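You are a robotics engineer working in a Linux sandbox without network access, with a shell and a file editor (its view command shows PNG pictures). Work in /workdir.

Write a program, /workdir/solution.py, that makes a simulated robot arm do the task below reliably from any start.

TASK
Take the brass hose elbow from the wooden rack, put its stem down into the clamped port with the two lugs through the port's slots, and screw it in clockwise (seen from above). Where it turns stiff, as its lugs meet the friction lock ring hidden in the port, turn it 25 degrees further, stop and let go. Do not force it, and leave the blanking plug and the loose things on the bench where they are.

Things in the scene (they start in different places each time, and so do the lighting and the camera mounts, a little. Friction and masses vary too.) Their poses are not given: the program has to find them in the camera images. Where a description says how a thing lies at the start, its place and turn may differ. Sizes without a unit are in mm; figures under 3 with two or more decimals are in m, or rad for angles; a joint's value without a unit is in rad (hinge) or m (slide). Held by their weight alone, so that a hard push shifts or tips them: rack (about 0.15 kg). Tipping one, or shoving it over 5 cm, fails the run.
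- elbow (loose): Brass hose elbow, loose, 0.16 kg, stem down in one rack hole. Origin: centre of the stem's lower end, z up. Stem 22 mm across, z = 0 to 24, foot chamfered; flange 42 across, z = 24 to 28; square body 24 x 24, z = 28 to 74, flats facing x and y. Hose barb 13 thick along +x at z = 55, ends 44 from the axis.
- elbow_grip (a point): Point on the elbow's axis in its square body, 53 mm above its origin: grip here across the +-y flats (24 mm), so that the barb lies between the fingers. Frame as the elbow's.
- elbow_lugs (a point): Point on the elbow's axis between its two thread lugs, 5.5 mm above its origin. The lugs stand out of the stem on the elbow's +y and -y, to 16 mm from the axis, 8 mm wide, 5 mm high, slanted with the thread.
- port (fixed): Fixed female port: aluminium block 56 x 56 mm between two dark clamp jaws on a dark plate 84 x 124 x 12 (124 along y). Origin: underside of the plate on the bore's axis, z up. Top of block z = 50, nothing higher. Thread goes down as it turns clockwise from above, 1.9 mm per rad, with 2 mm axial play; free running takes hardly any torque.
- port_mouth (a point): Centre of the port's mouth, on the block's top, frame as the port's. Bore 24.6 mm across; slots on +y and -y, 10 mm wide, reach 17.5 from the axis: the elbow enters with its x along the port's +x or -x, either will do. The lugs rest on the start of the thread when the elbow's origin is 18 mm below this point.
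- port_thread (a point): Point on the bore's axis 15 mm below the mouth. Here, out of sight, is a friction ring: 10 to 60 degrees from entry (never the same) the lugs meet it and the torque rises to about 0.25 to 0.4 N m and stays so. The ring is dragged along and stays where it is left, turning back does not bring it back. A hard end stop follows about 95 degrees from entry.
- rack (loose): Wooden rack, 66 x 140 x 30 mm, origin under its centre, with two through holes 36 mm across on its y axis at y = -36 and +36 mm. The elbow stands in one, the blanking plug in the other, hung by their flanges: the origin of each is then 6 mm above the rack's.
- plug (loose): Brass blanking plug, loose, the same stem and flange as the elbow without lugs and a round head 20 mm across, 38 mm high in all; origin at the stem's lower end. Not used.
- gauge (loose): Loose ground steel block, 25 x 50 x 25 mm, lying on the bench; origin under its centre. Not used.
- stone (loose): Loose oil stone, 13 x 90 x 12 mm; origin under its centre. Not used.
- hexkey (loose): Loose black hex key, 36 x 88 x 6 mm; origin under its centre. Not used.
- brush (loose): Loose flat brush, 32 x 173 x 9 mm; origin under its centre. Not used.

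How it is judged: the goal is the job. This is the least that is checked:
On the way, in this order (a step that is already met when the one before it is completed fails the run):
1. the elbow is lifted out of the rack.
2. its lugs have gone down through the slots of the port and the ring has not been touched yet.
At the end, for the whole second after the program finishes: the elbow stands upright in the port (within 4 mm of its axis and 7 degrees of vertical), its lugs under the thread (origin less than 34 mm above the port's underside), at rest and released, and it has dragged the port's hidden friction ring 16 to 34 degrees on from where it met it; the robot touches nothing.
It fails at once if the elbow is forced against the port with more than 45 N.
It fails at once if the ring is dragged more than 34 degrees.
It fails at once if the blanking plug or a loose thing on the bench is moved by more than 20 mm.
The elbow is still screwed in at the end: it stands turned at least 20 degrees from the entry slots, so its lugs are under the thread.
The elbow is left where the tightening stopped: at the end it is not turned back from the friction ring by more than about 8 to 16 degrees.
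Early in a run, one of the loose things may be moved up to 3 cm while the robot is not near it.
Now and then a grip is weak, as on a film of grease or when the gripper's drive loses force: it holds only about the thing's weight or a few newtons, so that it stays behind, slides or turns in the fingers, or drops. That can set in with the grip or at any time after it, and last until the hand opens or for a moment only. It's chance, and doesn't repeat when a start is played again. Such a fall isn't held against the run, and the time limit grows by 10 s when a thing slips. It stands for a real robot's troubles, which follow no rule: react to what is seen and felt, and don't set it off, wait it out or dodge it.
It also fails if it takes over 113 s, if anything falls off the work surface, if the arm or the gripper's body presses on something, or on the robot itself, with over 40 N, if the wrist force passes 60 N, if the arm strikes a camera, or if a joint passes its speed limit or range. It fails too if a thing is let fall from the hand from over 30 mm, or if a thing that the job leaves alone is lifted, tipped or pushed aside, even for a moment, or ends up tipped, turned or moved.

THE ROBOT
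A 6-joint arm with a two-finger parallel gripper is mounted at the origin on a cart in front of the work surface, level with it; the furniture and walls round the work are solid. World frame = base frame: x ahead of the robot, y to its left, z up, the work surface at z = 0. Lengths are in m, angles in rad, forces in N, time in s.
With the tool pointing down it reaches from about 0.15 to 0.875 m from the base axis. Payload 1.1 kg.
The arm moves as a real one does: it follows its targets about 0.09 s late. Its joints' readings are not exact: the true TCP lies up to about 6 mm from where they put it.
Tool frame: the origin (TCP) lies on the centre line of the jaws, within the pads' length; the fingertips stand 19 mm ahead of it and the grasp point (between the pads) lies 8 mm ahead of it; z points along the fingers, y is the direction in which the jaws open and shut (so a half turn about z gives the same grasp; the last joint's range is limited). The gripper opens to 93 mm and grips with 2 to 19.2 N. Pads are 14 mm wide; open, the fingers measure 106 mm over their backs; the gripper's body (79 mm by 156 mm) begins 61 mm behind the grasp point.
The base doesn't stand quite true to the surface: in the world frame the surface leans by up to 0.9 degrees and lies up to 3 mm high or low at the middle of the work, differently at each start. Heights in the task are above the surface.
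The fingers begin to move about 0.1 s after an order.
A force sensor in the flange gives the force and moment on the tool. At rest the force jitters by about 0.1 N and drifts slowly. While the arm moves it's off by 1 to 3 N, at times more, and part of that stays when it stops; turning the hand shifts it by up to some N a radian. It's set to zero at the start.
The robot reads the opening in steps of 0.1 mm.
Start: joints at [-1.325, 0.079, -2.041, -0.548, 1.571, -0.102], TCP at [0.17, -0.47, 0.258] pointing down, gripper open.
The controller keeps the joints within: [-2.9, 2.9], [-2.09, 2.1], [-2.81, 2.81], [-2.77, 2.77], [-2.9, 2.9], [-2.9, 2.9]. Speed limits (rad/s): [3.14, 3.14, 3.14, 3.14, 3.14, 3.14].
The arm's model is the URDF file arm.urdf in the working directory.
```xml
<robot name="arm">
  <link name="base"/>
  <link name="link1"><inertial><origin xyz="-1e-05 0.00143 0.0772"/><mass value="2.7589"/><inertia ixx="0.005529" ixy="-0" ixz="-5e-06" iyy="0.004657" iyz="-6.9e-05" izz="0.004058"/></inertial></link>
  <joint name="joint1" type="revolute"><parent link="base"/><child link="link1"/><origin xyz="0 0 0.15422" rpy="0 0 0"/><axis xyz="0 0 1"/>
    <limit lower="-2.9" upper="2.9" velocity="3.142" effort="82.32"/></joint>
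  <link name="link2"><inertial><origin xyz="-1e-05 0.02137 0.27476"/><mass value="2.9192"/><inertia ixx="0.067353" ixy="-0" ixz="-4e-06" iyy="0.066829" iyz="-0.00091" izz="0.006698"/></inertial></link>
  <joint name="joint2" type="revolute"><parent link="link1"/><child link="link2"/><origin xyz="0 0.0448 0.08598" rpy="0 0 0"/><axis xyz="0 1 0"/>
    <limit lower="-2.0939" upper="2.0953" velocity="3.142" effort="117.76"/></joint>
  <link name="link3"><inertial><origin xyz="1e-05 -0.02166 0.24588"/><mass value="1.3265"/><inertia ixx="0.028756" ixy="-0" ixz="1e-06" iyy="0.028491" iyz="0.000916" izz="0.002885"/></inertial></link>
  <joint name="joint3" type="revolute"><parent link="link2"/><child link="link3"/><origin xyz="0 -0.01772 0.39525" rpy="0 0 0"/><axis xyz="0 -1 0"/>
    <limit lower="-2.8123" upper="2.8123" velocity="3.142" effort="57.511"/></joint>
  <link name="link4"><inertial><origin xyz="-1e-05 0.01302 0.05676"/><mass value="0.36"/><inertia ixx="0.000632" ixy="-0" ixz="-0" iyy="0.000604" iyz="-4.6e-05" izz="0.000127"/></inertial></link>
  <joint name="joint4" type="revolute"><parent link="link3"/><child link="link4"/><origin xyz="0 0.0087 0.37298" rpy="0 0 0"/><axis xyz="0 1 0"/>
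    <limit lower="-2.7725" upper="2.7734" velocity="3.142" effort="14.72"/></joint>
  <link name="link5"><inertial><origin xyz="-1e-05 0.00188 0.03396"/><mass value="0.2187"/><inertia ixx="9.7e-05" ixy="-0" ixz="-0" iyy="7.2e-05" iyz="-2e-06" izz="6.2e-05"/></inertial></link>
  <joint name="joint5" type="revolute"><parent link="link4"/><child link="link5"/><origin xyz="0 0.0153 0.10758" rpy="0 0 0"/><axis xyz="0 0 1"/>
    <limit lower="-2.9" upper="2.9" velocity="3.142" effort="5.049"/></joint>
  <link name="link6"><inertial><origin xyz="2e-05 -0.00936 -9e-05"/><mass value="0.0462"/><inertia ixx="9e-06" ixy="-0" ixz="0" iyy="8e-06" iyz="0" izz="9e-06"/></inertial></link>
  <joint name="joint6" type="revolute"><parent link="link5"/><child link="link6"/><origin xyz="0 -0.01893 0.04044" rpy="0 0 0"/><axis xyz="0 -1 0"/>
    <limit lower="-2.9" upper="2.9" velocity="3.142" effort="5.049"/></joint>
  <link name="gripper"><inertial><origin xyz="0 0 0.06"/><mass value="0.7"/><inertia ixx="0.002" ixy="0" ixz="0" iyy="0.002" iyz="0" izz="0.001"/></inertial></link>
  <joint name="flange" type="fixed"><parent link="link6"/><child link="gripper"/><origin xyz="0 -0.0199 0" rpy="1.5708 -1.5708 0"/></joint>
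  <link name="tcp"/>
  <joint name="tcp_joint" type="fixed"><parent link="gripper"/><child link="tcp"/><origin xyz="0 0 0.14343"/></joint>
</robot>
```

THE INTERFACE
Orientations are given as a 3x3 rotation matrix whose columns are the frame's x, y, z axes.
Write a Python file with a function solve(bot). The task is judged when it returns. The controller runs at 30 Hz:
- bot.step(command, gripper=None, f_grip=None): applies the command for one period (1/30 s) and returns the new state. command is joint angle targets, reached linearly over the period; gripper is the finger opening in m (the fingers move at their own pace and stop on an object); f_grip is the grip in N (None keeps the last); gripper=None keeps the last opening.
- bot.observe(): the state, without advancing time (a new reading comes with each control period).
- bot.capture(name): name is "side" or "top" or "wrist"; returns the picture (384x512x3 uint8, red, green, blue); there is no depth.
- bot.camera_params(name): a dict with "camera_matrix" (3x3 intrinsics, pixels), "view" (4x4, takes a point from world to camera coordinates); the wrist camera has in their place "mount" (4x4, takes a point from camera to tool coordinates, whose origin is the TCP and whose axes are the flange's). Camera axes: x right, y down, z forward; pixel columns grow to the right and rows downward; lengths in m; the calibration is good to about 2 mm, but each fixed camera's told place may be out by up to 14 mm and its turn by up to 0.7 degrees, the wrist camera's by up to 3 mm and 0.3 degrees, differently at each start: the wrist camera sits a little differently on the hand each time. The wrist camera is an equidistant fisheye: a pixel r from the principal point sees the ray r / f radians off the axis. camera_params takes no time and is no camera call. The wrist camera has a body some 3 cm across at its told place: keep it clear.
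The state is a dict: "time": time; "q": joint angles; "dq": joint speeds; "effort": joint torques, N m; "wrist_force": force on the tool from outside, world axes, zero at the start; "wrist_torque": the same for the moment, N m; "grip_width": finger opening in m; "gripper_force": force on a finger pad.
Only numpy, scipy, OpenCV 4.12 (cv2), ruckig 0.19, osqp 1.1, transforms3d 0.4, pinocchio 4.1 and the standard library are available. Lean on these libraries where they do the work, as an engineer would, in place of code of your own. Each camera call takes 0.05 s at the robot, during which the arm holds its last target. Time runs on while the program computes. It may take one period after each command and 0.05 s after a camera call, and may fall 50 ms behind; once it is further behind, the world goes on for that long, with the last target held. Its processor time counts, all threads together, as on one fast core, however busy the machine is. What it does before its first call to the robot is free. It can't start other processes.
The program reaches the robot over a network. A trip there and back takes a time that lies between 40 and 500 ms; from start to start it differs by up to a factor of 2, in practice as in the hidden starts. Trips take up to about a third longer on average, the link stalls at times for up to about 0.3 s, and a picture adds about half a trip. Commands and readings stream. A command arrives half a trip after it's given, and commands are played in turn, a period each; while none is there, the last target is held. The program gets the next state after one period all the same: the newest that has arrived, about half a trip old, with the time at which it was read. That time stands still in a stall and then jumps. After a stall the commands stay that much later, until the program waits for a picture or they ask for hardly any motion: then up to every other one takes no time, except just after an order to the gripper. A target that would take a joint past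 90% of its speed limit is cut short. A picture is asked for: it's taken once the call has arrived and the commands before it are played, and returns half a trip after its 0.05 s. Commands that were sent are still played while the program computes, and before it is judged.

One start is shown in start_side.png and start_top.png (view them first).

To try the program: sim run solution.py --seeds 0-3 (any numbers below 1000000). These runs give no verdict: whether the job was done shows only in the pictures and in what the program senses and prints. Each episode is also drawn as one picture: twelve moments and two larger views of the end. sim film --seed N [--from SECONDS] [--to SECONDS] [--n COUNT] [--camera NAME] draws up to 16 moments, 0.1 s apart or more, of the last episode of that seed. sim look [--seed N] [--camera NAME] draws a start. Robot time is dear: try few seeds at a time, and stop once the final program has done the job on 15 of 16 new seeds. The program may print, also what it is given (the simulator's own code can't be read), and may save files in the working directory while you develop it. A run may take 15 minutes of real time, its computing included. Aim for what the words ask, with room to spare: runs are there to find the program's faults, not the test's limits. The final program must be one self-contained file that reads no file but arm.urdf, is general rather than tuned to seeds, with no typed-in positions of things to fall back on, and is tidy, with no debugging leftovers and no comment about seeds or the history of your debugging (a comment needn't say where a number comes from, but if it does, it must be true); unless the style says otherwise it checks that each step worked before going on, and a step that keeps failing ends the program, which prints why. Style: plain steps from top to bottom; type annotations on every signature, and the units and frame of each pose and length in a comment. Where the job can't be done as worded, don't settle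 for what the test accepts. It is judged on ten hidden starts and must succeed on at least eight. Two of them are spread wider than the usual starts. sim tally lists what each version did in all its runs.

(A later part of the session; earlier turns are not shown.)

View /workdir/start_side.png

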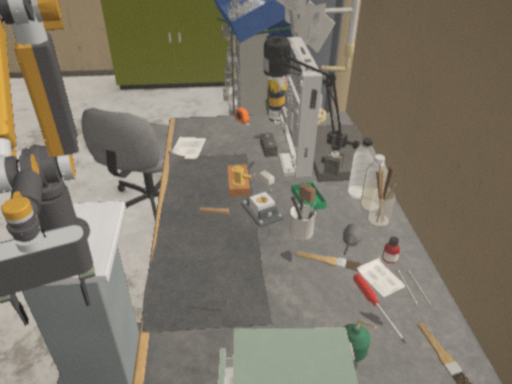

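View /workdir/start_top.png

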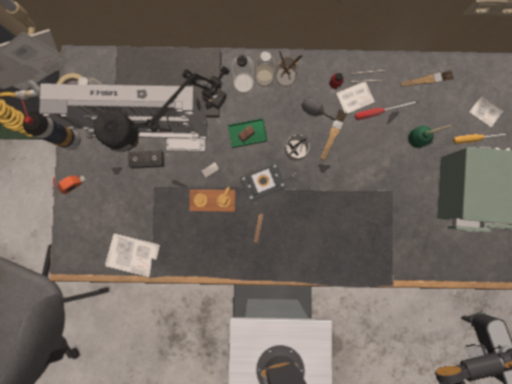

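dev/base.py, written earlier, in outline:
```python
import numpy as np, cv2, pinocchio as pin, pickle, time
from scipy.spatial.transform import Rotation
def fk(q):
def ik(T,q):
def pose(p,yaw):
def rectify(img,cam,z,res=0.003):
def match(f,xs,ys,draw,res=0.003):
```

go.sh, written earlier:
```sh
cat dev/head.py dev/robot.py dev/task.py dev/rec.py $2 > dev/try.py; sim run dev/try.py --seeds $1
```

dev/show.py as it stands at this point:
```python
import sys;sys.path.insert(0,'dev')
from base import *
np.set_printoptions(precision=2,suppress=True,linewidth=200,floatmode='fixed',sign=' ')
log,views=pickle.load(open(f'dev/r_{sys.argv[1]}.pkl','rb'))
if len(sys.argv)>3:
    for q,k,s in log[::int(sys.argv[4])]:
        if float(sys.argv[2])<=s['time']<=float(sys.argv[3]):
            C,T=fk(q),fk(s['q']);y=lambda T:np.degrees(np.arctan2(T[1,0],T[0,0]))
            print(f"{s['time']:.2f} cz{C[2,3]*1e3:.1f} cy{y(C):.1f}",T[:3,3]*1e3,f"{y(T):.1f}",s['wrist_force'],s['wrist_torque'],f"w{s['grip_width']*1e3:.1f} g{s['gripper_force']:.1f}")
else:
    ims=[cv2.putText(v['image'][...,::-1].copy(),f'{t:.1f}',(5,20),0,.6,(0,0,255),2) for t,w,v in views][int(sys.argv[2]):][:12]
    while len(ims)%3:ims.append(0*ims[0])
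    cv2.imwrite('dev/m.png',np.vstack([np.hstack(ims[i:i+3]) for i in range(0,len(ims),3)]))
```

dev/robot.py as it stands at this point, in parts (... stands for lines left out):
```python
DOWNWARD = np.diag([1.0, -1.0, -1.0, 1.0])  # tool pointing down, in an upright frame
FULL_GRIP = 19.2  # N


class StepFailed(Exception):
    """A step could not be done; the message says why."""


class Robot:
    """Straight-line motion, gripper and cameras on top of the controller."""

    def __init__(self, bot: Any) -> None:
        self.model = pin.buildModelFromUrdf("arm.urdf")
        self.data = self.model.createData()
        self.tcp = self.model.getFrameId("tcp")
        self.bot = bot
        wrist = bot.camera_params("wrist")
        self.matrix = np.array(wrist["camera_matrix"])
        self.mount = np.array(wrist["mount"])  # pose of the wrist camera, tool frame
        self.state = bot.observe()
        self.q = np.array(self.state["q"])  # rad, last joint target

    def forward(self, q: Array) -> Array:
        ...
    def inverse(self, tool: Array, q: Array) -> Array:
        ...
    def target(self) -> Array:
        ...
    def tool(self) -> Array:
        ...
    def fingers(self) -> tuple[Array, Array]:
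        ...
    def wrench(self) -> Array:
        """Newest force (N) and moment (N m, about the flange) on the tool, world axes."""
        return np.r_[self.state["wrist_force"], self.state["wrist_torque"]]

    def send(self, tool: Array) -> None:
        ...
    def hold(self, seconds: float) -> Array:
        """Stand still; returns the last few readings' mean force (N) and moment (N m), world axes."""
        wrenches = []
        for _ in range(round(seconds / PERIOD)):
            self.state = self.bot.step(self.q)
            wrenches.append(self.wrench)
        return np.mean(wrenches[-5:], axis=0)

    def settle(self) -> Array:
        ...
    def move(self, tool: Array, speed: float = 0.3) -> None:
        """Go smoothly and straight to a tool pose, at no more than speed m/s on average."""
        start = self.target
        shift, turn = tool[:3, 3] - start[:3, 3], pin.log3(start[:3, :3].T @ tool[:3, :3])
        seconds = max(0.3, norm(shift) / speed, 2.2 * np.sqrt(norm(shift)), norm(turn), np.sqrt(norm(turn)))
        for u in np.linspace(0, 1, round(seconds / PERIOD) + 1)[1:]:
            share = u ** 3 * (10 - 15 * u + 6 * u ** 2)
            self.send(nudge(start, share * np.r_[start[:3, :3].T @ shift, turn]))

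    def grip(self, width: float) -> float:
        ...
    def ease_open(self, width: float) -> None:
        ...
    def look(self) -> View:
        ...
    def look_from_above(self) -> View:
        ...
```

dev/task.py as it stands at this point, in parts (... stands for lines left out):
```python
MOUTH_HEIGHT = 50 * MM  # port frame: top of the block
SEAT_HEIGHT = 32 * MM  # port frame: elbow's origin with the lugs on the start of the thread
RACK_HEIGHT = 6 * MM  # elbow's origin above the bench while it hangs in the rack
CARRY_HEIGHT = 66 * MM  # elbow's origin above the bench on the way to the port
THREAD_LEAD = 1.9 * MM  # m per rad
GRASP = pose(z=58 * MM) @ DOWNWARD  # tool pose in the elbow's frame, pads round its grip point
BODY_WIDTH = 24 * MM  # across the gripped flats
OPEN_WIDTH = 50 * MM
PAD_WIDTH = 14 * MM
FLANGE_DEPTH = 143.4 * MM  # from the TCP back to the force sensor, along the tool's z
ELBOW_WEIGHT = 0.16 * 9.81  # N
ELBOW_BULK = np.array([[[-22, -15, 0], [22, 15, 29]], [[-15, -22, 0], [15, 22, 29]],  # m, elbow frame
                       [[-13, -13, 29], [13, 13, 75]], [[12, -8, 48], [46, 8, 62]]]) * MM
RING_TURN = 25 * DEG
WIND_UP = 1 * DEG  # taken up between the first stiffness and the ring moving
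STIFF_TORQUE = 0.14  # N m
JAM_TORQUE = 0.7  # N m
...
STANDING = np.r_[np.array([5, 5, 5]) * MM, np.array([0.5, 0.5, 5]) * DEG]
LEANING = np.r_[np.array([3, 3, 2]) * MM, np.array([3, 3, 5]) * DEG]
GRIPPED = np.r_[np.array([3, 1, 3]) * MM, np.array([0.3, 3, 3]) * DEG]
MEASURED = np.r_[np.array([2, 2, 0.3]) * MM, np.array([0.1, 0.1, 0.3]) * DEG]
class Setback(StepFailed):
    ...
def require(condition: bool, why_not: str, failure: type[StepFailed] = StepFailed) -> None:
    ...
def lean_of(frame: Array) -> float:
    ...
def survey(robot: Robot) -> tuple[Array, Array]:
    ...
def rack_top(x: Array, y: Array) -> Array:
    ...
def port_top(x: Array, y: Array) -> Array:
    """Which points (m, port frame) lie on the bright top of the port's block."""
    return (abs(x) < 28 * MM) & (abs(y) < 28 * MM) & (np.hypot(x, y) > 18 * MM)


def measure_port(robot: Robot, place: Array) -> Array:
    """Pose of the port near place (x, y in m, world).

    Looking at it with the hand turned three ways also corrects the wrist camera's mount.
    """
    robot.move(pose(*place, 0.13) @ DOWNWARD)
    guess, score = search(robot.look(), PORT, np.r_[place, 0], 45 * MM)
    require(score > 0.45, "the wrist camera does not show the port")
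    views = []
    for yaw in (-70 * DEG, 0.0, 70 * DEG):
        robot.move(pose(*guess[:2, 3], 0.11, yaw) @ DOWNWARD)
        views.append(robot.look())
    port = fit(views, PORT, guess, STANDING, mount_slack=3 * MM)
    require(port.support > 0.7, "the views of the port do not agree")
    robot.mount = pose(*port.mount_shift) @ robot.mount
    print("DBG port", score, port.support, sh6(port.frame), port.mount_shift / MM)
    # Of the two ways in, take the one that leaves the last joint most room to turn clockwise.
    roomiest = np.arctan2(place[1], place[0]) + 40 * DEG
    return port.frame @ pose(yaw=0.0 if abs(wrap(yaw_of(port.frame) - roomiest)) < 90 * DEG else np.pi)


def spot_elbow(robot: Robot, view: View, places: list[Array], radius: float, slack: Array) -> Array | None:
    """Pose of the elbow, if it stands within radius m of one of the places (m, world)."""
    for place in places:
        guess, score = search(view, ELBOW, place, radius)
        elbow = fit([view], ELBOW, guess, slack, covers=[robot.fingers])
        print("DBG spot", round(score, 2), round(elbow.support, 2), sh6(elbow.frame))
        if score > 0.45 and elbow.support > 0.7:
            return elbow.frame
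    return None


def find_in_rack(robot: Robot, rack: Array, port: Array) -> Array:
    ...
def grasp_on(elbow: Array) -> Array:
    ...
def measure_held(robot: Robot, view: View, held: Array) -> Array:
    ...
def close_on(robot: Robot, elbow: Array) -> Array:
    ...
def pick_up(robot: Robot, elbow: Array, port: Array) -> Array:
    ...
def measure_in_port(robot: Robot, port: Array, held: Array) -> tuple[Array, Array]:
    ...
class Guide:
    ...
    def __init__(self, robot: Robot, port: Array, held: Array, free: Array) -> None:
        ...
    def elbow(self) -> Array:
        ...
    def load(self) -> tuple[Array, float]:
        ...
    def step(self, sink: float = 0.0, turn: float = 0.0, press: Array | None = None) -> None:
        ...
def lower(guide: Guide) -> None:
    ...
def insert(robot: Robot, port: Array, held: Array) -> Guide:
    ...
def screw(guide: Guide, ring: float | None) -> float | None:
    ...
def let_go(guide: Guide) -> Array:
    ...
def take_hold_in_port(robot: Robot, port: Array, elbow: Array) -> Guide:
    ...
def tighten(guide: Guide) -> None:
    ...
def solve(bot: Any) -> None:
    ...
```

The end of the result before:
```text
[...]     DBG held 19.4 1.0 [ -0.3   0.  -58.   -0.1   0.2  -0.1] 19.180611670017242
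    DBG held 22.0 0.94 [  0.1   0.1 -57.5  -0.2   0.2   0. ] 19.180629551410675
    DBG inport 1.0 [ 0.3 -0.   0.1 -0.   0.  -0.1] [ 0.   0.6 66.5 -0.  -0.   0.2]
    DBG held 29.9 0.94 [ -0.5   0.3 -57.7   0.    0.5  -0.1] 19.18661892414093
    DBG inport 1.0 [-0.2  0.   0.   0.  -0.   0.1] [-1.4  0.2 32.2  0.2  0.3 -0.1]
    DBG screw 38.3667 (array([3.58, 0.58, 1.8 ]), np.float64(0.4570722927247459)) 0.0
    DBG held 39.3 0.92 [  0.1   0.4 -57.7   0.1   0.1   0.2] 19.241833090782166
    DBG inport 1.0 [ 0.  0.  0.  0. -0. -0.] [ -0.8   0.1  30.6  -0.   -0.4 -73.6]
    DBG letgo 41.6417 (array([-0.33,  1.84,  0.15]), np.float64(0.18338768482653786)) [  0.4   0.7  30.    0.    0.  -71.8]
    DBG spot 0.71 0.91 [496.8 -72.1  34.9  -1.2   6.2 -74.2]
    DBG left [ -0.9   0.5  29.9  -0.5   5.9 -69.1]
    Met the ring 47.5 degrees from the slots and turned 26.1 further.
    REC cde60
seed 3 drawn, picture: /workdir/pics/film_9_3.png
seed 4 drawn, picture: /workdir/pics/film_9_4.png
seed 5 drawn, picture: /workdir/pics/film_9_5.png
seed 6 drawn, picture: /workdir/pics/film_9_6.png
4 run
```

```bash
cd /workdir; sed -i 's/cz{C\[2,3\]\*1e3:.1f}/{C[:3,3]*1e3}/' dev/show.py; python dev/show.py 1b132 20.5 40.5 6; echo; python dev/show.py 7967c 33.8 36.2 2;echo; python dev/show.py cde60 34.5 38.2 4
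```

```text
20.57 [ 517.52 -108.07  107.70] cy-9.3 [ 517.99 -108.38  112.13] -9.2 [-1.52 -2.51 -0.85] [-0.13  0.09  0.10] w23.9 g19.2
20.80 [ 517.52 -108.07  107.70] cy-9.3 [ 517.53 -108.05  107.54] -9.2 [-2.07 -2.85 -1.57] [-0.16  0.13  0.13] w23.9 g19.2
21.00 [ 517.53 -108.06  106.87] cy-9.3 [ 517.62 -108.09  107.62] -9.3 [-1.91 -2.90 -1.40] [-0.16  0.13  0.12] w23.9 g19.2
21.20 [ 517.53 -108.04  105.87] cy-9.3 [ 517.49 -108.03  107.52] -9.3 [-1.66 -3.22 -1.22] [-0.15  0.13  0.12] w23.9 g19.2
21.40 [ 517.53 -108.03  104.87] cy-9.3 [ 517.61 -108.09  107.15] -9.3 [-1.44 -2.44 -1.30] [-0.15  0.12  0.12] w23.9 g19.2
21.58 [ 517.53 -108.01  103.87] cy-9.3 [ 517.54 -108.06  105.98] -9.3 [-1.86 -2.49 -1.41] [-0.16  0.10  0.10] w23.9 g19.2
21.80 [ 517.53 -108.00  102.87] cy-9.3 [ 517.53 -108.05  104.83] -9.3 [-1.36 -2.44 -1.41] [-0.15  0.12  0.11] w23.9 g19.2
21.98 [ 517.54 -107.98  101.87] cy-9.3 [ 517.52 -108.05  103.88] -9.3 [-1.51 -2.83 -1.92] [-0.16  0.10  0.11] w23.9 g19.2
22.20 [ 517.54 -107.97  100.87] cy-9.3 [ 517.56 -107.92  102.88] -9.2 [-1.42 -2.57 -1.76] [-0.15  0.10  0.11] w23.9 g19.2
22.39 [ 517.54 -107.95   99.87] cy-9.3 [ 517.55 -107.91  101.93] -9.2 [-1.54 -2.54 -1.38] [-0.16  0.12  0.10] w23.9 g19.2
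22.57 [ 517.54 -107.94   98.87] cy-9.3 [ 517.54 -107.89  101.03] -9.2 [-1.99 -2.91 -1.71] [-0.16  0.14  0.13] w23.9 g19.2
22.80 [ 517.53 -107.92   97.87] cy-9.3 [ 517.61 -107.93  100.06] -9.3 [-2.63 -2.48 -1.49] [-0.12  0.28  0.12] w23.9 g19.2
23.00 [ 517.53 -107.91   96.87] cy-9.3 [ 517.38 -107.85   98.67] -9.3 [-2.32 -2.55 -1.90] [-0.14  0.23  0.10] w23.9 g19.2
23.20 [ 517.51 -107.89   95.87] cy-9.3 [ 517.40 -107.85   97.75] -9.3 [-2.90 -2.59 -1.53] [-0.12  0.29  0.11] w23.9 g19.2
23.40 [ 517.48 -107.87   94.87] cy-9.3 [ 517.41 -107.86   96.77] -9.3 [-3.08 -2.71 -0.91] [-0.11  0.38  0.13] w23.9 g19.2
23.59 [ 517.43 -107.84   93.87] cy-9.3 [ 517.42 -107.86   95.84] -9.3 [-3.56 -2.72 -1.53] [-0.12  0.36  0.13] w23.9 g19.2
23.77 [ 517.38 -107.82   92.87] cy-9.3 [ 517.45 -107.89   95.02] -9.3 [-2.94 -2.75 -1.69] [-0.14  0.35  0.14] w23.9 g19.2
24.01 [ 517.34 -107.80   91.87] cy-9.3 [ 517.45 -107.89   93.87] -9.3 [-3.34 -2.76 -1.40] [-0.13  0.33  0.14] w23.9 g19.2
24.18 [ 517.31 -107.78   90.87] cy-9.3 [ 517.42 -107.89   93.01] -9.3 [-2.94 -3.12 -1.18] [-0.13  0.34  0.13] w23.9 g19.2
24.40 [ 517.28 -107.76   89.87] cy-9.3 [ 517.38 -107.87   91.93] -9.3 [-2.98 -2.24 -1.62] [-0.11  0.32  0.13] w23.9 g19.2
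24.59 [ 517.23 -107.73   88.87] cy-9.3 [ 517.43 -107.89   91.13] -9.3 [-3.60 -2.56 -0.40] [-0.10  0.43  0.15] w23.9 g19.2
24.79 [ 517.20 -107.72   88.27] cy-9.3 [ 517.28 -107.84   89.91] -9.3 [-2.53 -2.48 -1.47] [-0.12  0.28  0.13] w23.9 g19.2
24.99 [ 517.18 -107.71   87.87] cy-9.3 [ 517.25 -107.83   88.93] -9.3 [-2.43 -2.77 -1.63] [-0.13  0.26  0.13] w23.9 g19.2
25.20 [ 517.17 -107.70   87.47] cy-9.3 [ 517.25 -107.66   88.22] -9.2 [-1.76 -2.93 -1.77] [-0.17  0.17  0.10] w23.9 g19.2
25.40 [ 517.17 -107.70   87.07] cy-9.3 [ 517.26 -107.68   87.89] -9.3 [-2.18 -2.84 -1.69] [-0.17  0.16  0.11] w23.9 g19.2
25.60 [ 517.17 -107.69   86.67] cy-9.3 [ 517.27 -107.66   87.49] -9.2 [-2.00 -2.92 -1.70] [-0.16  0.14  0.13] w23.9 g19.2
25.80 [ 517.17 -107.68   86.27] cy-9.3 [ 517.24 -107.67   87.08] -9.3 [-2.00 -2.93 -1.83] [-0.17  0.13  0.14] w23.9 g19.2
25.99 [ 517.17 -107.68   85.87] cy-9.3 [ 517.26 -107.66   86.75] -9.2 [-1.99 -2.74 -1.02] [-0.15  0.16  0.12] w23.9 g19.2
26.20 [ 517.15 -107.70   87.18] cy-9.3 [ 517.45 -107.71   86.69] -9.2 [-2.93 -2.19  1.79] [-0.11  0.39  0.11] w23.9 g19.2
26.40 [ 517.06 -107.68   87.18] cy-9.3 [ 517.63 -107.78   86.62] -9.3 [-4.55 -1.62  5.97] [ 0.02  0.74  0.07] w23.9 g19.2
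26.58 [ 516.88 -107.64   87.18] cy-9.3 [ 517.65 -107.77   86.62] -9.2 [-3.83 -1.35  5.24] [-0.02  0.58  0.10] w23.9 g19.2
26.77 [ 516.85 -107.63   87.18] cy-9.3 [ 517.33 -107.70   86.64] -9.2 [-2.02 -2.66  2.76] [-0.22  0.12  0.11] w23.9 g19.2
27.50 [ 516.88 -107.52   87.16] cy-9.9 [ 516.73 -107.42   86.96] -9.2 [-0.11 -3.00 -2.30] [-0.24 -0.25  0.09] w23.9 g19.2
27.70 [ 516.96 -107.55   87.09] cy-11.9 [ 516.74 -107.43   87.04] -9.3 [-0.49 -2.99 -2.38] [-0.23 -0.25  0.09] w23.9 g19.2
27.90 [ 517.04 -107.58   87.02] cy-13.9 [ 516.61 -107.58   87.00] -10.1 [-0.14 -2.27 -1.88] [-0.17 -0.17  0.10] w23.9 g19.2
28.07 [ 517.06 -107.60   86.96] cy-15.9 [ 516.46 -107.76   86.94] -11.8 [-2.30 -2.74 -1.35] [-0.16  0.04  0.11] w23.9 g19.2
28.29 [ 517.05 -107.61   86.89] cy-17.9 [ 516.58 -107.61   87.01] -13.9 [-1.49 -2.32 -2.22] [-0.15  0.10  0.10] w23.9 g19.2
28.48 [ 517.04 -107.62   86.82] cy-19.9 [ 516.69 -107.49   87.07] -15.8 [-2.11 -2.22 -1.90] [-0.13  0.13  0.11] w23.9 g19.2
28.70 [ 517.03 -107.64   86.76] cy-21.9 [ 516.74 -107.49   87.12] -18.0 [-2.52 -2.26 -1.74] [-0.12  0.12  0.10] w23.9 g19.2
28.89 [ 517.02 -107.65   86.69] cy-23.9 [ 516.68 -107.50   86.80] -19.9 [-2.32 -2.29 -2.01] [-0.12  0.14  0.10] w23.9 g19.2
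29.11 [ 517.01 -107.66   86.62] cy-25.9 [ 516.96 -107.60   86.75] -22.1 [-1.86 -2.21 -2.35] [-0.10  0.10  0.09] w23.9 g19.2
29.30 [ 516.99 -107.67   86.56] cy-27.9 [ 517.00 -107.61   86.68] -24.0 [-1.82 -1.92 -1.68] [-0.09  0.11  0.08] w23.9 g19.2
29.50 [ 516.98 -107.68   86.49] cy-29.9 [ 517.01 -107.65   86.63] -26.0 [-1.73 -1.67 -1.87] [-0.10  0.11  0.08] w23.9 g19.2
29.69 [ 516.97 -107.69   86.43] cy-31.9 [ 517.00 -107.64   86.56] -27.9 [-2.04 -1.69 -2.06] [-0.09  0.12  0.08] w23.9 g19.2
29.90 [ 516.95 -107.70   86.36] cy-33.9 [ 517.00 -107.65   86.50] -30.0 [-1.72 -1.91 -1.46] [-0.10  0.10  0.07] w23.9 g19.2
30.11 [ 516.94 -107.71   86.29] cy-35.9 [ 516.99 -107.67   86.43] -32.0 [-1.66 -0.84 -1.55] [-0.09  0.10  0.07] w23.9 g19.2
30.30 [ 516.93 -107.71   86.23] cy-37.9 [ 517.00 -107.67   86.38] -33.9 [-1.22 -1.28 -1.56] [-0.06  0.08  0.06] w23.9 g19.2
30.48 [ 516.91 -107.72   86.16] cy-39.9 [ 517.01 -107.67   86.33] -35.6 [-1.35 -1.17 -1.63] [-0.06  0.06  0.05] w23.9 g19.2
30.71 [ 516.90 -107.72   86.09] cy-41.9 [ 517.01 -107.69   86.29] -38.0 [-1.01 -0.99 -1.70] [-0.07  0.08  0.05] w23.9 g19.2
30.91 [ 516.88 -107.72   86.03] cy-43.9 [ 517.00 -107.69   86.22] -40.0 [-0.92 -1.39 -1.93] [-0.08  0.06  0.04] w23.9 g19.2
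31.08 [ 516.87 -107.72   85.96] cy-45.9 [ 517.00 -107.70   86.16] -41.7 [-1.16 -0.82 -1.82] [-0.05  0.07  0.05] w23.9 g19.2
31.29 [ 516.85 -107.72   85.89] cy-47.9 [ 517.01 -107.72   86.12] -43.8 [-1.14 -1.46 -1.26] [-0.07  0.08  0.03] w23.9 g19.2
31.50 [ 516.84 -107.71   85.83] cy-49.9 [ 517.00 -107.72   86.04] -45.9 [-0.76 -1.05 -2.03] [-0.07  0.06  0.03] w23.9 g19.2
31.70 [ 516.82 -107.71   85.76] cy-51.9 [ 517.00 -107.72   85.98] -47.9 [-0.86 -1.07 -2.30] [-0.04  0.07  0.03] w23.9 g19.2
31.91 [ 516.81 -107.70   85.69] cy-53.9 [ 516.99 -107.75   85.94] -50.0 [-0.65 -0.92 -1.54] [-0.04  0.05  0.03] w23.9 g19.2
32.11 [ 516.80 -107.70   85.63] cy-55.9 [ 517.01 -107.81   85.91] -52.0 [-0.80 -1.08 -2.14] [-0.13  0.00  0.04] w23.9 g19.2
32.30 [ 516.79 -107.70   85.56] cy-57.9 [ 517.03 -107.81   85.90] -53.8 [-0.26 -0.73 -1.37] [-0.12  0.02  0.20] w23.9 g19.2
32.47 [ 516.78 -107.70   85.50] cy-59.9 [ 517.06 -107.78   85.90] -55.5 [-0.58 -0.31 -0.52] [-0.04  0.03  0.38] w23.9 g19.2
32.69 [ 516.77 -107.69   85.44] cy-61.9 [ 517.07 -107.79   85.86] -57.8 [-0.93 -0.64 -0.04] [-0.00  0.08  0.37] w23.9 g19.2
32.87 [ 516.75 -107.67   85.39] cy-63.9 [ 517.09 -107.80   85.83] -59.5 [-0.21 -1.00  0.09] [-0.02  0.08  0.36] w23.9 g19.2
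33.11 [ 516.74 -107.65   85.38] cy-65.9 [ 517.07 -107.77   85.81] -62.0 [-0.16 -0.53  0.88] [ 0.01  0.00  0.35] w23.9 g19.2
33.30 [ 516.73 -107.62   85.41] cy-67.9 [ 517.04 -107.79   85.78] -63.9 [ 0.56 -0.28  2.02] [ 0.01 -0.01  0.34] w23.9 g19.2
33.50 [ 516.73 -107.59   85.51] cy-69.9 [ 517.05 -107.77   85.67] -65.9 [-0.20 -0.32  1.75] [ 0.00 -0.03  0.35] w23.9 g19.2
33.69 [ 516.73 -107.56   85.60] cy-71.9 [ 517.02 -107.75   85.65] -67.8 [ 0.23 -0.50  2.49] [-0.00 -0.08  0.35] w23.9 g19.2
33.89 [ 516.76 -107.53   85.71] cy-73.9 [ 517.00 -107.74   85.64] -69.8 [ 0.72 -0.50  2.17] [ 0.00 -0.20  0.34] w23.9 g19.2
34.10 [ 516.83 -107.50   85.82] cy-75.9 [ 516.91 -107.69   85.54] -71.9 [ 1.91  0.49  1.81] [-0.00 -0.42  0.34] w23.9 g19.2
34.29 [ 516.97 -107.48   85.90] cy-77.9 [ 516.83 -107.58   85.46] -73.4 [ 2.92 -0.46  1.23] [-0.09 -0.56  0.34] w23.9 g19.3
34.51 [ 517.15 -107.50   85.93] cy-79.9 [ 516.80 -107.51   85.43] -75.4 [ 3.35 -0.90  1.78] [-0.21 -0.66  0.33] w23.9 g19.3
34.67 [ 517.21 -107.51   85.94] cy-80.6 [ 516.72 -107.44   85.36] -77.1 [ 3.96 -1.13  0.18] [-0.23 -0.76  0.35] w23.9 g19.3
34.88 [ 517.21 -107.51   85.94] cy-80.6 [ 516.54 -107.40   85.20] -79.2 [ 4.47 -1.43  0.16] [-0.30 -0.87  0.31] w23.9 g19.3
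35.11 [ 517.21 -107.51   85.94] cy-80.6 [ 516.56 -107.40   85.21] -80.6 [ 3.99 -1.17 -1.49] [-0.28 -0.79  0.33] w23.9 g19.3
35.30 [ 517.21 -107.51   85.94] cy-80.6 [ 516.54 -107.39   85.24] -80.6 [ 4.41 -1.56 -3.21] [-0.30 -0.86  0.31] w23.9 g19.3
35.48 [ 517.21 -107.51   85.94] cy-80.6 [ 516.59 -107.42   85.29] -80.6 [ 4.11 -1.48 -3.64] [-0.28 -0.75  0.32] w23.9 g19.3
36.23 [ 517.29 -107.52   85.88] cy-80.1 [ 516.66 -107.41   85.47] -80.6 [ 1.85 -1.60 -5.01] [-0.32 -0.26  0.32] w23.9 g19.3
36.42 [ 517.39 -107.54   85.78] cy-79.1 [ 516.67 -107.42   85.47] -80.6 [ 1.36 -1.54 -5.15] [-0.32 -0.18  0.34] w23.9 g19.3
36.62 [ 517.45 -107.61   85.58] cy-78.6 [ 516.76 -107.48   85.56] -80.0 [-0.62 -1.50 -4.31] [-0.31  0.12  0.22] w23.9 g19.2
36.83 [ 517.44 -107.70   85.39] cy-78.6 [ 517.42 -107.53   86.03] -79.0 [-0.99 -1.24 -3.22] [-0.15  0.26  0.11] w23.9 g19.2
37.00 [ 517.43 -107.75   85.19] cy-78.6 [ 517.50 -107.53   86.08] -78.6 [-1.10 -0.83 -4.06] [-0.12  0.25  0.07] w23.9 g19.2
37.19 [ 517.42 -107.80   84.95] cy-78.6 [ 517.53 -107.53   86.08] -78.6 [-0.95 -0.53 -4.89] [-0.08  0.29  0.08] w23.9 g19.2
37.42 [ 517.41 -107.84   84.68] cy-78.6 [ 517.95 -107.56   85.98] -78.6 [-1.32  0.47 -1.63] [ 0.13  0.27  0.08] w23.9 g19.2
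37.62 [ 517.40 -107.84   84.64] cy-78.6 [ 517.99 -107.57   85.83] -78.6 [-1.16  0.22 -0.45] [ 0.13  0.28  0.05] w23.9 g19.2
37.81 [ 517.40 -107.84   84.63] cy-78.6 [ 517.97 -107.57   85.22] -78.6 [-0.48  0.57 -0.55] [ 0.13  0.14  0.06] w23.9 g19.2
38.03 [ 517.41 -107.84   84.62] cy-78.6 [ 517.97 -107.59   85.02] -78.6 [ 0.09  0.65 -0.59] [ 0.19  0.03  0.05] w23.9 g19.2
38.23 [ 517.43 -107.84   84.61] cy-78.6 [ 517.95 -107.60   84.99] -78.6 [ 0.23  0.87 -0.46] [ 0.23  0.00  0.07] w23.9 g19.2
38.43 [ 517.46 -107.82   84.59] cy-78.6 [ 517.93 -107.62   84.94] -78.6 [ 0.87  1.06 -0.66] [ 0.26 -0.03  0.06] w23.9 g19.2
38.62 [ 517.48 -107.81   84.58] cy-78.6 [ 517.91 -107.62   84.90] -78.6 [ 0.66  1.10 -0.79] [ 0.27 -0.06  0.06] w23.9 g19.2
38.81 [ 517.48 -107.81   84.58] cy-78.6 [ 517.90 -107.68   84.87] -78.6 [ 0.67  1.50 -1.03] [ 0.35 -0.08  0.06] w23.9 g19.2
39.03 [ 517.48 -107.81   84.58] cy-78.6 [ 517.69 -107.76   84.68] -78.6 [ 1.04  1.43 -1.34] [ 0.34 -0.18  0.07] w23.9 g11.4
39.22 [ 517.48 -107.81   84.58] cy-78.6 [ 517.55 -107.91   84.60] -78.6 [ 1.13  0.96 -1.45] [ 0.27 -0.19  0.06] w24.0 g3.6
39.42 [ 517.48 -107.81   84.58] cy-78.6 [ 517.36 -108.31   84.54] -78.6 [ 1.02  0.60 -1.26] [ 0.13 -0.15  0.05] w24.1 g2.0
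39.63 [ 517.48 -107.81   84.58] cy-78.6 [ 517.30 -108.65   84.58] -78.6 [ 0.18 -0.05  0.11] [-0.03 -0.02 -0.02] w24.8 g0.0
39.83 [ 517.48 -107.81   84.58] cy-78.6 [ 517.28 -108.73   84.58] -78.6 [ 0.20  0.14  0.05] [-0.01 -0.02 -0.00] w26.4 g0.0
40.01 [ 517.48 -107.81   84.58] cy-78.6 [ 517.29 -108.74   84.57] -78.6 [ 0.03 -0.15  0.23] [-0.02 -0.03 -0.01] w48.0 g0.0
40.23 [ 517.48 -107.81   84.58] cy-78.6 [ 517.29 -108.74   84.59] -78.6 [ 0.30 -0.10  0.32] [-0.01 -0.02 -0.01] w50.0 g0.0

33.86 [ 504.03   11.03   85.03] cy-47.9 [ 504.04   10.94   85.19] -43.5 [-0.63  1.04 -1.94] [ 0.02  0.01  0.00] w23.9 g19.2
33.92 [ 504.03   11.03   85.01] cy-48.6 [ 504.04   10.95   85.16] -44.1 [-0.56  0.22 -2.24] [ 0.03  0.03 -0.01] w23.9 g19.2
33.99 [ 504.03   11.03   84.99] cy-49.2 [ 504.02   11.03   85.14] -44.8 [-0.76  0.37 -2.05] [ 0.06  0.05 -0.00] w23.9 g19.2
34.05 [ 504.04   11.04   84.97] cy-49.9 [ 504.02   11.12   85.11] -45.3 [-0.57  0.50 -1.80] [ 0.07  0.06  0.00] w23.9 g19.2
34.12 [ 504.04   11.04   84.94] cy-50.6 [ 504.00   11.15   85.07] -46.0 [-0.15  0.33 -1.53] [ 0.09  0.07 -0.00] w23.9 g19.2
34.19 [ 504.04   11.05   84.92] cy-51.2 [ 504.01   11.17   85.05] -46.8 [-0.32  0.41 -1.74] [ 0.10  0.07 -0.00] w23.9 g19.2
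34.26 [ 504.04   11.05   84.90] cy-51.9 [ 504.01   11.18   85.02] -47.4 [-0.60  0.68 -2.29] [ 0.09  0.07  0.01] w23.9 g19.2
34.32 [ 504.05   11.06   84.88] cy-52.6 [ 504.02   11.18   85.02] -48.0 [-0.27  0.67 -2.29] [ 0.10  0.07  0.01] w23.9 g19.2
34.38 [ 504.05   11.06   84.86] cy-53.2 [ 504.03   11.16   85.01] -48.6 [-1.21  0.68 -1.79] [ 0.10  0.08  0.01] w23.9 g19.2
34.46 [ 504.05   11.07   84.83] cy-53.9 [ 504.04   11.17   84.98] -49.4 [-0.91  0.77 -1.64] [ 0.10  0.06  0.04] w23.9 g19.2
34.51 [ 504.06   11.07   84.81] cy-54.6 [ 504.06   11.17   85.00] -49.9 [-0.60  1.01 -1.72] [ 0.09  0.05  0.07] w23.9 g19.2
34.58 [ 504.06   11.08   84.79] cy-55.2 [ 504.08   11.15   84.99] -50.7 [-0.65  0.08 -1.83] [ 0.07  0.06  0.10] w23.9 g19.2
34.64 [ 504.06   11.08   84.77] cy-55.9 [ 504.10   11.13   84.99] -51.2 [-0.34  0.37 -1.72] [ 0.05  0.03  0.15] w23.9 g19.2
34.72 [ 504.07   11.08   84.75] cy-56.6 [ 504.11   11.13   84.98] -52.0 [-0.23  0.31 -1.43] [ 0.05  0.03  0.21] w23.9 g19.2
34.77 [ 504.07   11.09   84.72] cy-57.2 [ 504.13   11.11   85.01] -52.5 [-0.83  0.60 -1.32] [ 0.05  0.04  0.23] w23.9 g19.3
34.84 [ 504.07   11.09   84.70] cy-57.9 [ 504.14   11.08   84.98] -53.2 [-0.28  0.25 -0.71] [ 0.01  0.04  0.25] w24.0 g19.3
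34.92 [ 504.08   11.09   84.68] cy-58.6 [ 504.16   11.08   84.99] -54.0 [ 0.20 -0.03 -0.65] [-0.00 -0.02  0.26] w24.1 g19.3
34.96 [ 504.08   11.09   84.66] cy-59.2 [ 504.16   11.08   84.99] -54.4 [-0.48  0.32 -0.13] [ 0.01  0.08  0.27] w24.1 g19.3
35.02 [ 504.08   11.10   84.64] cy-59.9 [ 504.16   11.08   84.97] -55.0 [-0.85  0.33 -0.42] [ 0.00  0.08  0.26] w24.2 g19.4
35.09 [ 504.09   11.10   84.62] cy-60.6 [ 504.17   11.08   84.97] -55.7 [-1.03  0.11  0.54] [ 0.01  0.07  0.28] w24.4 g19.4
35.17 [ 504.09   11.10   84.62] cy-61.2 [ 504.16   11.07   84.94] -56.5 [-1.03 -0.36  0.23] [ 0.01  0.09  0.29] w24.5 g19.5
35.22 [ 504.09   11.10   84.61] cy-61.9 [ 504.17   11.08   84.92] -57.0 [-0.70 -0.14  0.13] [-0.00  0.08  0.29] w24.6 g19.5
35.31 [ 504.10   11.11   84.60] cy-62.6 [ 504.18   11.08   84.89] -57.9 [-1.25 -0.07  1.36] [-0.01  0.09  0.31] w24.7 g19.5
35.34 [ 504.10   11.11   84.60] cy-62.6 [ 504.19   11.08   84.88] -58.3 [-0.40  0.32  0.99] [-0.01  0.10  0.31] w24.8 g19.6
35.45 [ 504.10   11.11   84.60] cy-62.6 [ 504.20   11.07   84.84] -59.3 [-0.81  0.13  1.17] [-0.02  0.08  0.32] w25.1 g19.6
35.52 [ 504.10   11.11   84.60] cy-62.6 [ 504.19   11.07   84.79] -60.1 [-0.86  0.01  0.98] [-0.02  0.10  0.34] w25.2 g19.7
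35.58 [ 504.10   11.11   84.60] cy-62.6 [ 504.18   11.08   84.78] -60.7 [-0.69  0.56  1.49] [-0.01  0.09  0.35] w25.4 g19.8
35.62 [ 504.10   11.11   84.60] cy-62.6 [ 504.18   11.07   84.75] -61.1 [-0.54 -0.71  1.47] [-0.01  0.08  0.34] w25.4 g19.8
35.70 [ 504.10   11.11   84.60] cy-62.6 [ 504.18   11.08   84.74] -61.8 [-0.13 -0.32  1.98] [-0.03  0.06  0.36] w25.5 g19.8
35.77 [ 504.10   11.11   84.60] cy-62.6 [ 504.22   11.06   84.74] -62.4 [-0.40 -0.25  1.60] [-0.01  0.12  0.36] w25.5 g19.8
35.84 [ 504.10   11.11   84.60] cy-62.6 [ 504.24   11.06   84.75] -62.5 [-0.64 -0.11  1.75] [-0.03  0.12  0.34] w25.5 g19.8
35.91 [ 504.10   11.11   84.60] cy-62.6 [ 504.24   11.07   84.74] -62.5 [-0.43  0.18  1.83] [-0.03  0.14  0.34] w25.5 g19.8
35.99 [ 504.10   11.11   84.60] cy-62.6 [ 504.24   11.06   84.74] -62.6 [-0.63 -0.18  1.88] [-0.01  0.13  0.34] w25.5 g19.8
36.06 [ 504.10   11.11   84.60] cy-62.6 [ 504.22   11.06   84.72] -62.6 [-0.45 -0.14  2.09] [-0.01  0.12  0.35] w25.5 g19.8
36.12 [ 504.10   11.11   84.60] cy-62.6 [ 504.23   11.07   84.73] -62.6 [-0.66  0.09  1.92] [-0.04  0.14  0.35] w25.5 g19.8
36.19 [ 504.10   11.11   84.60] cy-62.6 [ 504.23   11.09   84.72] -62.6 [-0.61 -0.15  1.95] [-0.03  0.14  0.35] w25.5 g19.8

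34.57 [497.32 -72.71  93.59] cy-49.5 [497.36 -72.74  93.79] -43.9 [-2.48  0.75 -1.42] [ 0.02  0.07 -0.03] w23.9 g19.2
34.70 [497.32 -72.71  93.54] cy-50.8 [497.37 -72.74  93.76] -45.2 [-1.78  1.12 -1.33] [ 0.03  0.07 -0.04] w23.9 g19.2
34.82 [497.32 -72.70  93.50] cy-52.1 [497.37 -72.75  93.73] -46.4 [-2.67  0.32 -1.72] [ 0.02  0.07 -0.03] w23.9 g19.2
34.96 [497.32 -72.70  93.45] cy-53.5 [497.39 -72.73  93.69] -47.8 [-1.97  0.89 -2.02] [ 0.02  0.06 -0.01] w23.9 g19.2
35.08 [497.32 -72.69  93.41] cy-54.8 [497.39 -72.73  93.66] -49.0 [-1.49  0.42 -1.23] [ 0.02  0.05 -0.03] w23.9 g19.2
35.23 [497.32 -72.69  93.36] cy-56.1 [497.41 -72.74  93.63] -50.4 [-1.52  0.67 -1.59] [ 0.03  0.05 -0.03] w23.9 g19.2
35.35 [497.32 -72.68  93.32] cy-57.5 [497.38 -72.69  93.55] -51.7 [-1.45  0.68 -1.61] [ 0.04  0.06 -0.01] w23.9 g19.2
35.50 [497.32 -72.68  93.28] cy-58.8 [497.40 -72.66  93.54] -53.2 [-1.45  1.08 -1.30] [ 0.07  0.07  0.10] w23.9 g19.2
35.64 [497.32 -72.67  93.23] cy-60.1 [497.43 -72.59  93.53] -54.5 [-1.50  0.19 -1.05] [ 0.04  0.07  0.32] w23.9 g19.2
35.72 [497.32 -72.66  93.19] cy-61.5 [497.46 -72.58  93.53] -55.3 [-1.40  0.49 -0.87] [ 0.08  0.06  0.36] w23.9 g19.2
35.90 [497.32 -72.64  93.14] cy-62.8 [497.47 -72.57  93.49] -57.2 [-1.47  1.37  0.09] [ 0.13  0.11  0.35] w23.9 g19.2
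36.01 [497.32 -72.62  93.10] cy-64.1 [497.49 -72.58  93.49] -58.2 [-1.43  1.23 -0.02] [ 0.18  0.11  0.35] w23.9 g19.2
36.16 [497.32 -72.58  93.08] cy-65.5 [497.53 -72.58  93.48] -59.8 [-1.41  0.89  0.74] [ 0.21  0.12  0.35] w23.9 g19.2
36.30 [497.32 -72.54  93.09] cy-66.8 [497.54 -72.58  93.44] -61.2 [-1.81  1.15  0.99] [ 0.25  0.15  0.36] w23.9 g19.2
36.42 [497.32 -72.50  93.09] cy-68.1 [497.54 -72.58  93.41] -62.3 [-1.46  1.48  1.60] [ 0.27  0.18  0.35] w23.9 g19.2
36.57 [497.32 -72.45  93.13] cy-69.5 [497.54 -72.55  93.34] -63.9 [-1.15  1.46  1.66] [ 0.29  0.13  0.35] w23.9 g19.2
36.70 [497.33 -72.39  93.17] cy-70.8 [497.55 -72.54  93.31] -65.2 [-0.48  1.34  2.31] [ 0.31  0.10  0.35] w23.9 g19.2
36.82 [497.33 -72.33  93.23] cy-72.1 [497.55 -72.53  93.30] -66.4 [-0.95  1.28  2.19] [ 0.31  0.08  0.36] w23.9 g19.2
36.97 [497.34 -72.28  93.27] cy-73.5 [497.53 -72.49  93.26] -67.9 [-0.52  1.74  1.78] [ 0.29 -0.01  0.38] w23.9 g19.2
37.10 [497.36 -72.22  93.32] cy-74.8 [497.53 -72.46  93.26] -69.2 [-0.48  1.45  2.30] [ 0.31 -0.05  0.36] w23.9 g19.2
37.23 [497.38 -72.16  93.38] cy-76.1 [497.53 -72.43  93.25] -70.5 [ 0.32  1.00  1.82] [ 0.28 -0.14  0.36] w23.9 g19.2
37.38 [497.43 -72.11  93.41] cy-77.5 [497.52 -72.39  93.24] -71.9 [ 1.11  0.85  1.24] [ 0.26 -0.20  0.37] w23.9 g19.2
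37.46 [497.49 -72.07  93.44] cy-78.8 [497.53 -72.38  93.23] -72.8 [ 0.65  0.50  2.24] [ 0.24 -0.20  0.37] w23.9 g19.2
37.62 [497.49 -72.07  93.44] cy-78.8 [497.51 -72.34  93.20] -74.4 [ 1.13  1.16  2.31] [ 0.21 -0.28  0.36] w23.9 g19.2
37.75 [497.49 -72.07  93.44] cy-78.8 [497.52 -72.29  93.21] -75.7 [ 2.15  0.24  1.94] [ 0.16 -0.34  0.36] w23.9 g19.2
37.88 [497.49 -72.07  93.44] cy-78.8 [497.51 -72.26  93.18] -76.9 [ 2.40  0.40  1.84] [ 0.13 -0.41  0.36] w23.9 g19.2
38.03 [497.49 -72.07  93.44] cy-78.8 [497.51 -72.20  93.16] -78.5 [ 2.50  0.20  1.84] [ 0.06 -0.45  0.36] w23.9 g19.2
38.16 [497.49 -72.07  93.44] cy-78.8 [497.51 -72.21  93.16] -78.8 [ 2.85  0.11  1.66] [ 0.06 -0.47  0.34] w23.9 g19.2
```

```bash
cd /workdir; cat > dev/t8.py <<'E'
import sys;sys.path.insert(0,'dev')
from base import *
np.set_printoptions(precision=3,suppress=True,linewidth=200,floatmode='fixed',sign=' ')
for f in sys.argv[1:]:
    log,views=pickle.load(open(f'dev/r_{f}.pkl','rb'));print(f)
    ts=np.array([s['time'] for _,_,s in log]);W=np.array([np.r_[s['wrist_force'],s['wrist_torque']] for _,_,s in log])
    for t,w,v in views[1:]:
        m=(ts>t)&(ts<t+.25);T=v['tool']
        print(f"{t:5.1f} {w*1e3:.0f} {np.degrees(np.arctan2(T[1,0],T[0,0])):6.1f}",W[m].mean(0))
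    dq=np.array([s['dq'] for _,_,s in log]);i=abs(dq).max(1).argmax();print('maxdq',ts[i],dq[i])
E
python dev/t8.py 1b132 cde60 424b3
```

```text
1b132
  2.8 93   -0.0 [-2.115 -3.279  0.219 -0.180  0.132  0.144]
  4.9 93  -70.0 [ 0.340 -0.451  0.330 -0.017 -0.032 -0.024]
  6.9 93   -0.0 [-1.761 -3.135  0.237 -0.179  0.104  0.129]
  8.9 93   70.0 [ 0.170 -5.929  0.356 -0.349  0.001  0.235]
 10.9 93    0.0 [ nan  nan  nan  nan  nan  nan]
 13.6 50  -46.9 [-0.989 -0.791  0.278 -0.030  0.048  0.029]
 18.0 24  -47.3 [-0.795 -0.989 -2.479 -0.093  0.031  0.025]
 19.8 24   -9.2 [-1.587 -2.742 -1.484 -0.154  0.107  0.106]
 27.4 24   -9.3 [-0.183 -3.007 -2.260 -0.228 -0.253  0.093]
 36.1 24  -80.6 [ 1.846 -1.506 -5.156 -0.327 -0.272  0.322]
 40.8 50  -78.6 [ 0.334 -0.190  0.399 -0.006 -0.023 -0.018]
maxdq 9.9833 [ 0.648 -0.197 -0.105  0.087  0.001  2.480]
cde60
  3.1 93   -0.0 [-5.261 -1.360  0.138 -0.037  0.152 -0.114]
  5.5 93  -70.0 [-0.407 -0.147  0.532  0.003  0.032  0.010]
  7.6 93   -0.0 [-5.217 -1.396  0.744 -0.052  0.156 -0.118]
  9.7 93   70.0 [-5.705 -7.004  0.321 -0.200  0.163 -0.306]
 11.9 93    0.0 [ nan  nan  nan  nan  nan  nan]
 14.7 50   36.4 [-6.842 -4.082  0.405 -0.117  0.185 -0.227]
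 19.4 24   36.8 [-6.589 -3.620 -1.755 -0.084  0.178 -0.229]
 22.0 24   -4.9 [-5.366 -0.354 -1.325 -0.013  0.154 -0.125]
 29.9 24   -5.1 [ nan  nan  nan  nan  nan  nan]
 39.3 24  -78.8 [ 3.250 -0.552 -3.347 -0.070 -0.679  0.341]
 44.3 50  -76.8 [ 0.488 -0.190 -0.059 -0.002 -0.016  0.000]
maxdq 10.9083 [ 0.947 -0.078  0.079  0.174  0.001  2.751]
424b3
  3.4 93   -0.0 [ 4.652 -1.391  0.262 -0.046 -0.142  0.050]
  5.8 93  -70.0 [ 0.153  0.497  0.100  0.015 -0.001 -0.008]
  8.1 93   -0.0 [ 4.596 -1.113 -0.251 -0.018 -0.143  0.041]
 10.4 93   70.0 [ 7.272  2.108  0.205  0.084 -0.228  0.083]
 12.7 93   -0.0 [ nan  nan  nan  nan  nan  nan]
 15.6 50  -27.3 [ 2.596 -1.157  0.411 -0.020 -0.087  0.022]
 20.6 24  -28.0 [ 2.585 -1.526 -1.908 -0.035 -0.101  0.023]
 22.5 24  -18.3 [ 3.387 -1.236 -1.544 -0.033 -0.106  0.021]
 30.8 24  -18.3 [ 6.297 -1.939 -2.951 -0.237 -0.760 -0.016]
 39.1 24  -80.3 [ 5.314  0.781 -4.920  0.107 -1.110  0.364]
 44.2 50  -78.3 [ 0.150  0.774 -0.000  0.032 -0.003 -0.015]
maxdq 11.6333 [ 0.418  0.204  0.541  0.333  0.000  2.254]
/workdir/dev/t8.py:9: RuntimeWarning: Mean of empty slice.
  print(f"{t:5.1f} {w*1e3:.0f} {np.degrees(np.arctan2(T[1,0],T[0,0])):6.1f}",W[m].mean(0))
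numpy/_core/_methods.py:136: RuntimeWarning: invalid value encountered in divide
  ret = um.true_divide(
```

```bash
cd /workdir; python - <<'E'
s=open('dev/robot.py').read()
s=s.replace('''last joint target
''','''last joint target
        self.sensor_zero = np.zeros((3, 6))  # empty hand's wrench, per term of heading_terms
''')
s=s.replace('''        return np.r_[self.state["wrist_force"], self.state["wrist_torque"]]''','''        reading = np.r_[self.state["wrist_force"], self.state["wrist_torque"]]
        return reading - heading_terms(self.tool) @ self.sensor_zero''')
s=s.replace('''class Robot:''','''def heading_terms(tool: Array) -> Array:
    """1, cosine and sine of a tool pose's heading: the force sensor's zero is a mix of these."""
    return np.array([1.0, np.cos(yaw_of(tool)), np.sin(yaw_of(tool))])


class Robot:''')
s=s.replace("norm(turn), np.sqrt(norm(turn)))","1.2 * norm(turn), 1.2 * np.sqrt(norm(turn)))")
open('dev/robot.py','w').write(s)
s=open('dev/task.py').read()
a=s.index('    Looking at it with');b=s.index('def spot_elbow')
s=s[:a]+'''    Looking at it with the hand turned three ways also corrects the wrist camera's mount
    and shows how the force sensor's zero shifts as the hand turns.
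    """
    robot.move(pose(*place, 0.13, -60 * DEG) @ DOWNWARD)
    guess, score = search(robot.look(), PORT, np.r_[place, 0], 45 * MM)
    require(score > 0.45, "the wrist camera does not show the port")
    # Of the two ways in, take the one that leaves the last joint most room to turn clockwise.
    if abs(wrap(yaw_of(guess) - np.arctan2(place[1], place[0]) - 42 * DEG)) > 90 * DEG:
        guess = guess @ pose(yaw=np.pi)
    views, wrenches = [], []
    for yaw in (-105 * DEG, -45 * DEG, 15 * DEG):
        robot.move(guess @ pose(z=0.11, yaw=yaw) @ DOWNWARD)
        views.append(robot.look())
        wrenches.append(robot.hold(0.3))
    port = fit(views, PORT, guess, STANDING, mount_slack=3 * MM)
    require(port.support > 0.7, "the views of the port do not agree")
    robot.mount = pose(*port.mount_shift) @ robot.mount
    robot.sensor_zero += np.linalg.solve([heading_terms(view.tool) for view in views], wrenches)
    print("DBG port", score, port.support, sh6(port.frame), port.mount_shift / MM)
    return port.frame


'''+s[b:]
open('dev/task.py','w').write(s)
E
sed -i 's/wrenches\[-5:\]/wrenches[-8:]/' dev/robot.py
cat > dev/exp1.py <<'E'
def tighten(guide):
    robot,port=guide.robot,guide.port
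    global RING_TURN
    RING_TURN=8*DEG
    screw(guide,None)
    for k,(back,lat,lean) in enumerate([(2,0,0),(5,0,0),(5,0,-2),(2,0,-2),(5,1.,-3.5),(0,0,-2)]):
        if k:
            guide=take_hold_in_port(robot,port,elbow)
            while guide.angle<end+1*DEG: guide.step(turn=10*DEG,press=np.zeros(3))
        end=guide.angle
        for _ in range(15):
            guide.held=nudge(guide.held,np.r_[0,0,0,0,-lean*DEG/15,0])
            guide.step(turn=-2*back*DEG,press=np.zeros(3))
        barb = np.r_[np.cos(guide.angle), -np.sin(guide.angle), 0]
        for _ in range(45): guide.step(press=lat*barb-[0,0,2.5])
        L=guide.load();e=guide.elbow
        robot.ease_open(OPEN_WIDTH)
        elbow = spot_elbow(robot, robot.look(), [(guide.port @ guide.elbow)[:3, 3]], 12 * MM, LEANING)
        print('EXP',robot.state['time'],(back,lat,lean),round(end/DEG,1),L,sh6(e),'->',sh6(inv(guide.port)@elbow))
E
sh dev/go.sh 5-6 dev/exp1.py | grep -v DBG
```

```text
seed 5: stopped at 84.98 s: the program stopped with an error, or used up its computing time (84.98 s, 0.87 s of it while the program computed)
  peaks (forces smoothed over 0.04 s; joint_speed as a share of its limit): {'wrist_N': 7.22, 'joint_speed': 0.63}
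  printed:
    Traceback (most recent call last):
      File "/workdir/dev/try.py", line 704, in solve
        try:_solve(b)
            ~~~~~~^^^
      File "/workdir/dev/try.py", line 683, in solve
        tighten(guide)
        ~~~~~~~^^^^^^^
      File "/workdir/dev/try.py", line 728, in tighten
        print('EXP',robot.state['time'],(back,lat,lean),round(end/DEG,1),L,sh6(e),'->',sh6(inv(guide.port)@elbow))
                                                                                           ~~~~~~~~~~~~~~~^~~~~~
    ValueError: matmul: Input operand 1 does not have enough dimensions (has 0, gufunc core with signature (n?,k),(k,m?)->(n?,m?) requires 1)
    EXP 38.7583 (2, 0, 0) 53.7 (array([-0.  , -1.37, -0.11]), np.float64(0.06979920450189957)) [ -0.5   0.3  30.8  -0.1   0.1 -51.7] -> [ -0.6   0.1  31.1  -0.8   5.3 -49.2]
    EXP 47.3917 (5, 0, 0) 54.9 (array([-0.16, -0.09,  0.73]), np.float64(0.005845846474458648)) [ -0.4   0.6  30.4   0.   -0.  -49.9] -> [ -1.1   0.2  30.8  -0.8   5.8 -49.3]
    EXP 56.3917 (5, 0, -2) 56.0 (array([-0.49, -0.54,  2.72]), np.float64(0.0012235937009842058)) [  0.1   0.8  30.7   0.   -0.  -51. ] -> [ -1.7   0.7  30.8  -0.6   7.9 -48.1]
    EXP 65.8583 (2, 0, -2) 57.2 (array([ 1.34, -0.18,  0.99]), np.float64(0.11156057156089338)) [ -0.1   0.8  30.9  -0.   -0.  -55.2] -> [ -1.6   0.7  30.8  -0.6   7.7 -49.9]
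    EXP 75.225 (5, 1.0, -3.5) 58.3 (array([ 2.59, -2.72,  0.57]), np.float64(0.0020656329051457053)) [ -0.4   0.2  30.7  -0.   -0.  -53.3] -> [ -2.    0.4  30.8  -0.7   7.6 -51.1]
    REC 1b132
seed 6: ran (94.94 s, 1.65 s of it while the program computed)
  peaks (forces smoothed over 0.04 s; joint_speed as a share of its limit): {'wrist_N': 9.37, 'joint_speed': 0.49}
  printed:
    EXP 42.3417 (2, 0, 0) 57.9 (array([ 0.67, -0.87, -0.15]), np.float64(0.058574790982480904)) [ -0.8   0.2  30.3  -0.1   0.  -55.9] -> [ -0.8   0.5  30.4  -0.6   5.6 -53.3]
    EXP 51.5333 (5, 0, 0) 59.0 (array([ 0.15,  0.09, -0.39]), np.float64(0.00807914559399033)) [ -0.3   0.6  30.5  -0.    0.  -54. ] -> [ -1.    0.3  30.4  -0.8   5.7 -53.6]
    EXP 60.7 (5, 0, -2) 60.1 (array([-0.2 ,  0.2 ,  0.31]), np.float64(0.008562360412975478)) [  0.    0.5  30.7  -0.   -0.  -55. ] -> [ -1.8   1.1  30.3  -0.4   7.9 -51.6]
    EXP 70.8583 (2, 0, -2) 61.2 (array([ 0.04, -0.15,  1.73]), np.float64(0.1069197468936802)) [ -0.8   1.1  30.1   0.   -0.  -59.2] -> [ -1.8   1.   30.2  -0.6   7.2 -52.5]
    EXP 81.6417 (5, 1.0, -3.5) 62.5 (array([-0.28, -0.72,  0.02]), np.float64(0.02517924918197677)) [  0.4   0.6  30.1  -0.   -0.  -57.5] -> [ -1.4   1.1  30.1  -0.7   6.8 -56.2]
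    EXP 91.3417 (0, 0, -2) 63.7 (array([-0.11,  0.89,  0.6 ]), np.float64(0.3252345275335872)) [  0.2   1.   30.   -0.   -0.1 -63.8] -> [ -1.7   1.5  30.3  -0.4   8.6 -55.4]
    REC cde60
seed 5 drawn, picture: /workdir/pics/film_11_5.png
seed 6 drawn, picture: /workdir/pics/film_11_6.png
2 run
```

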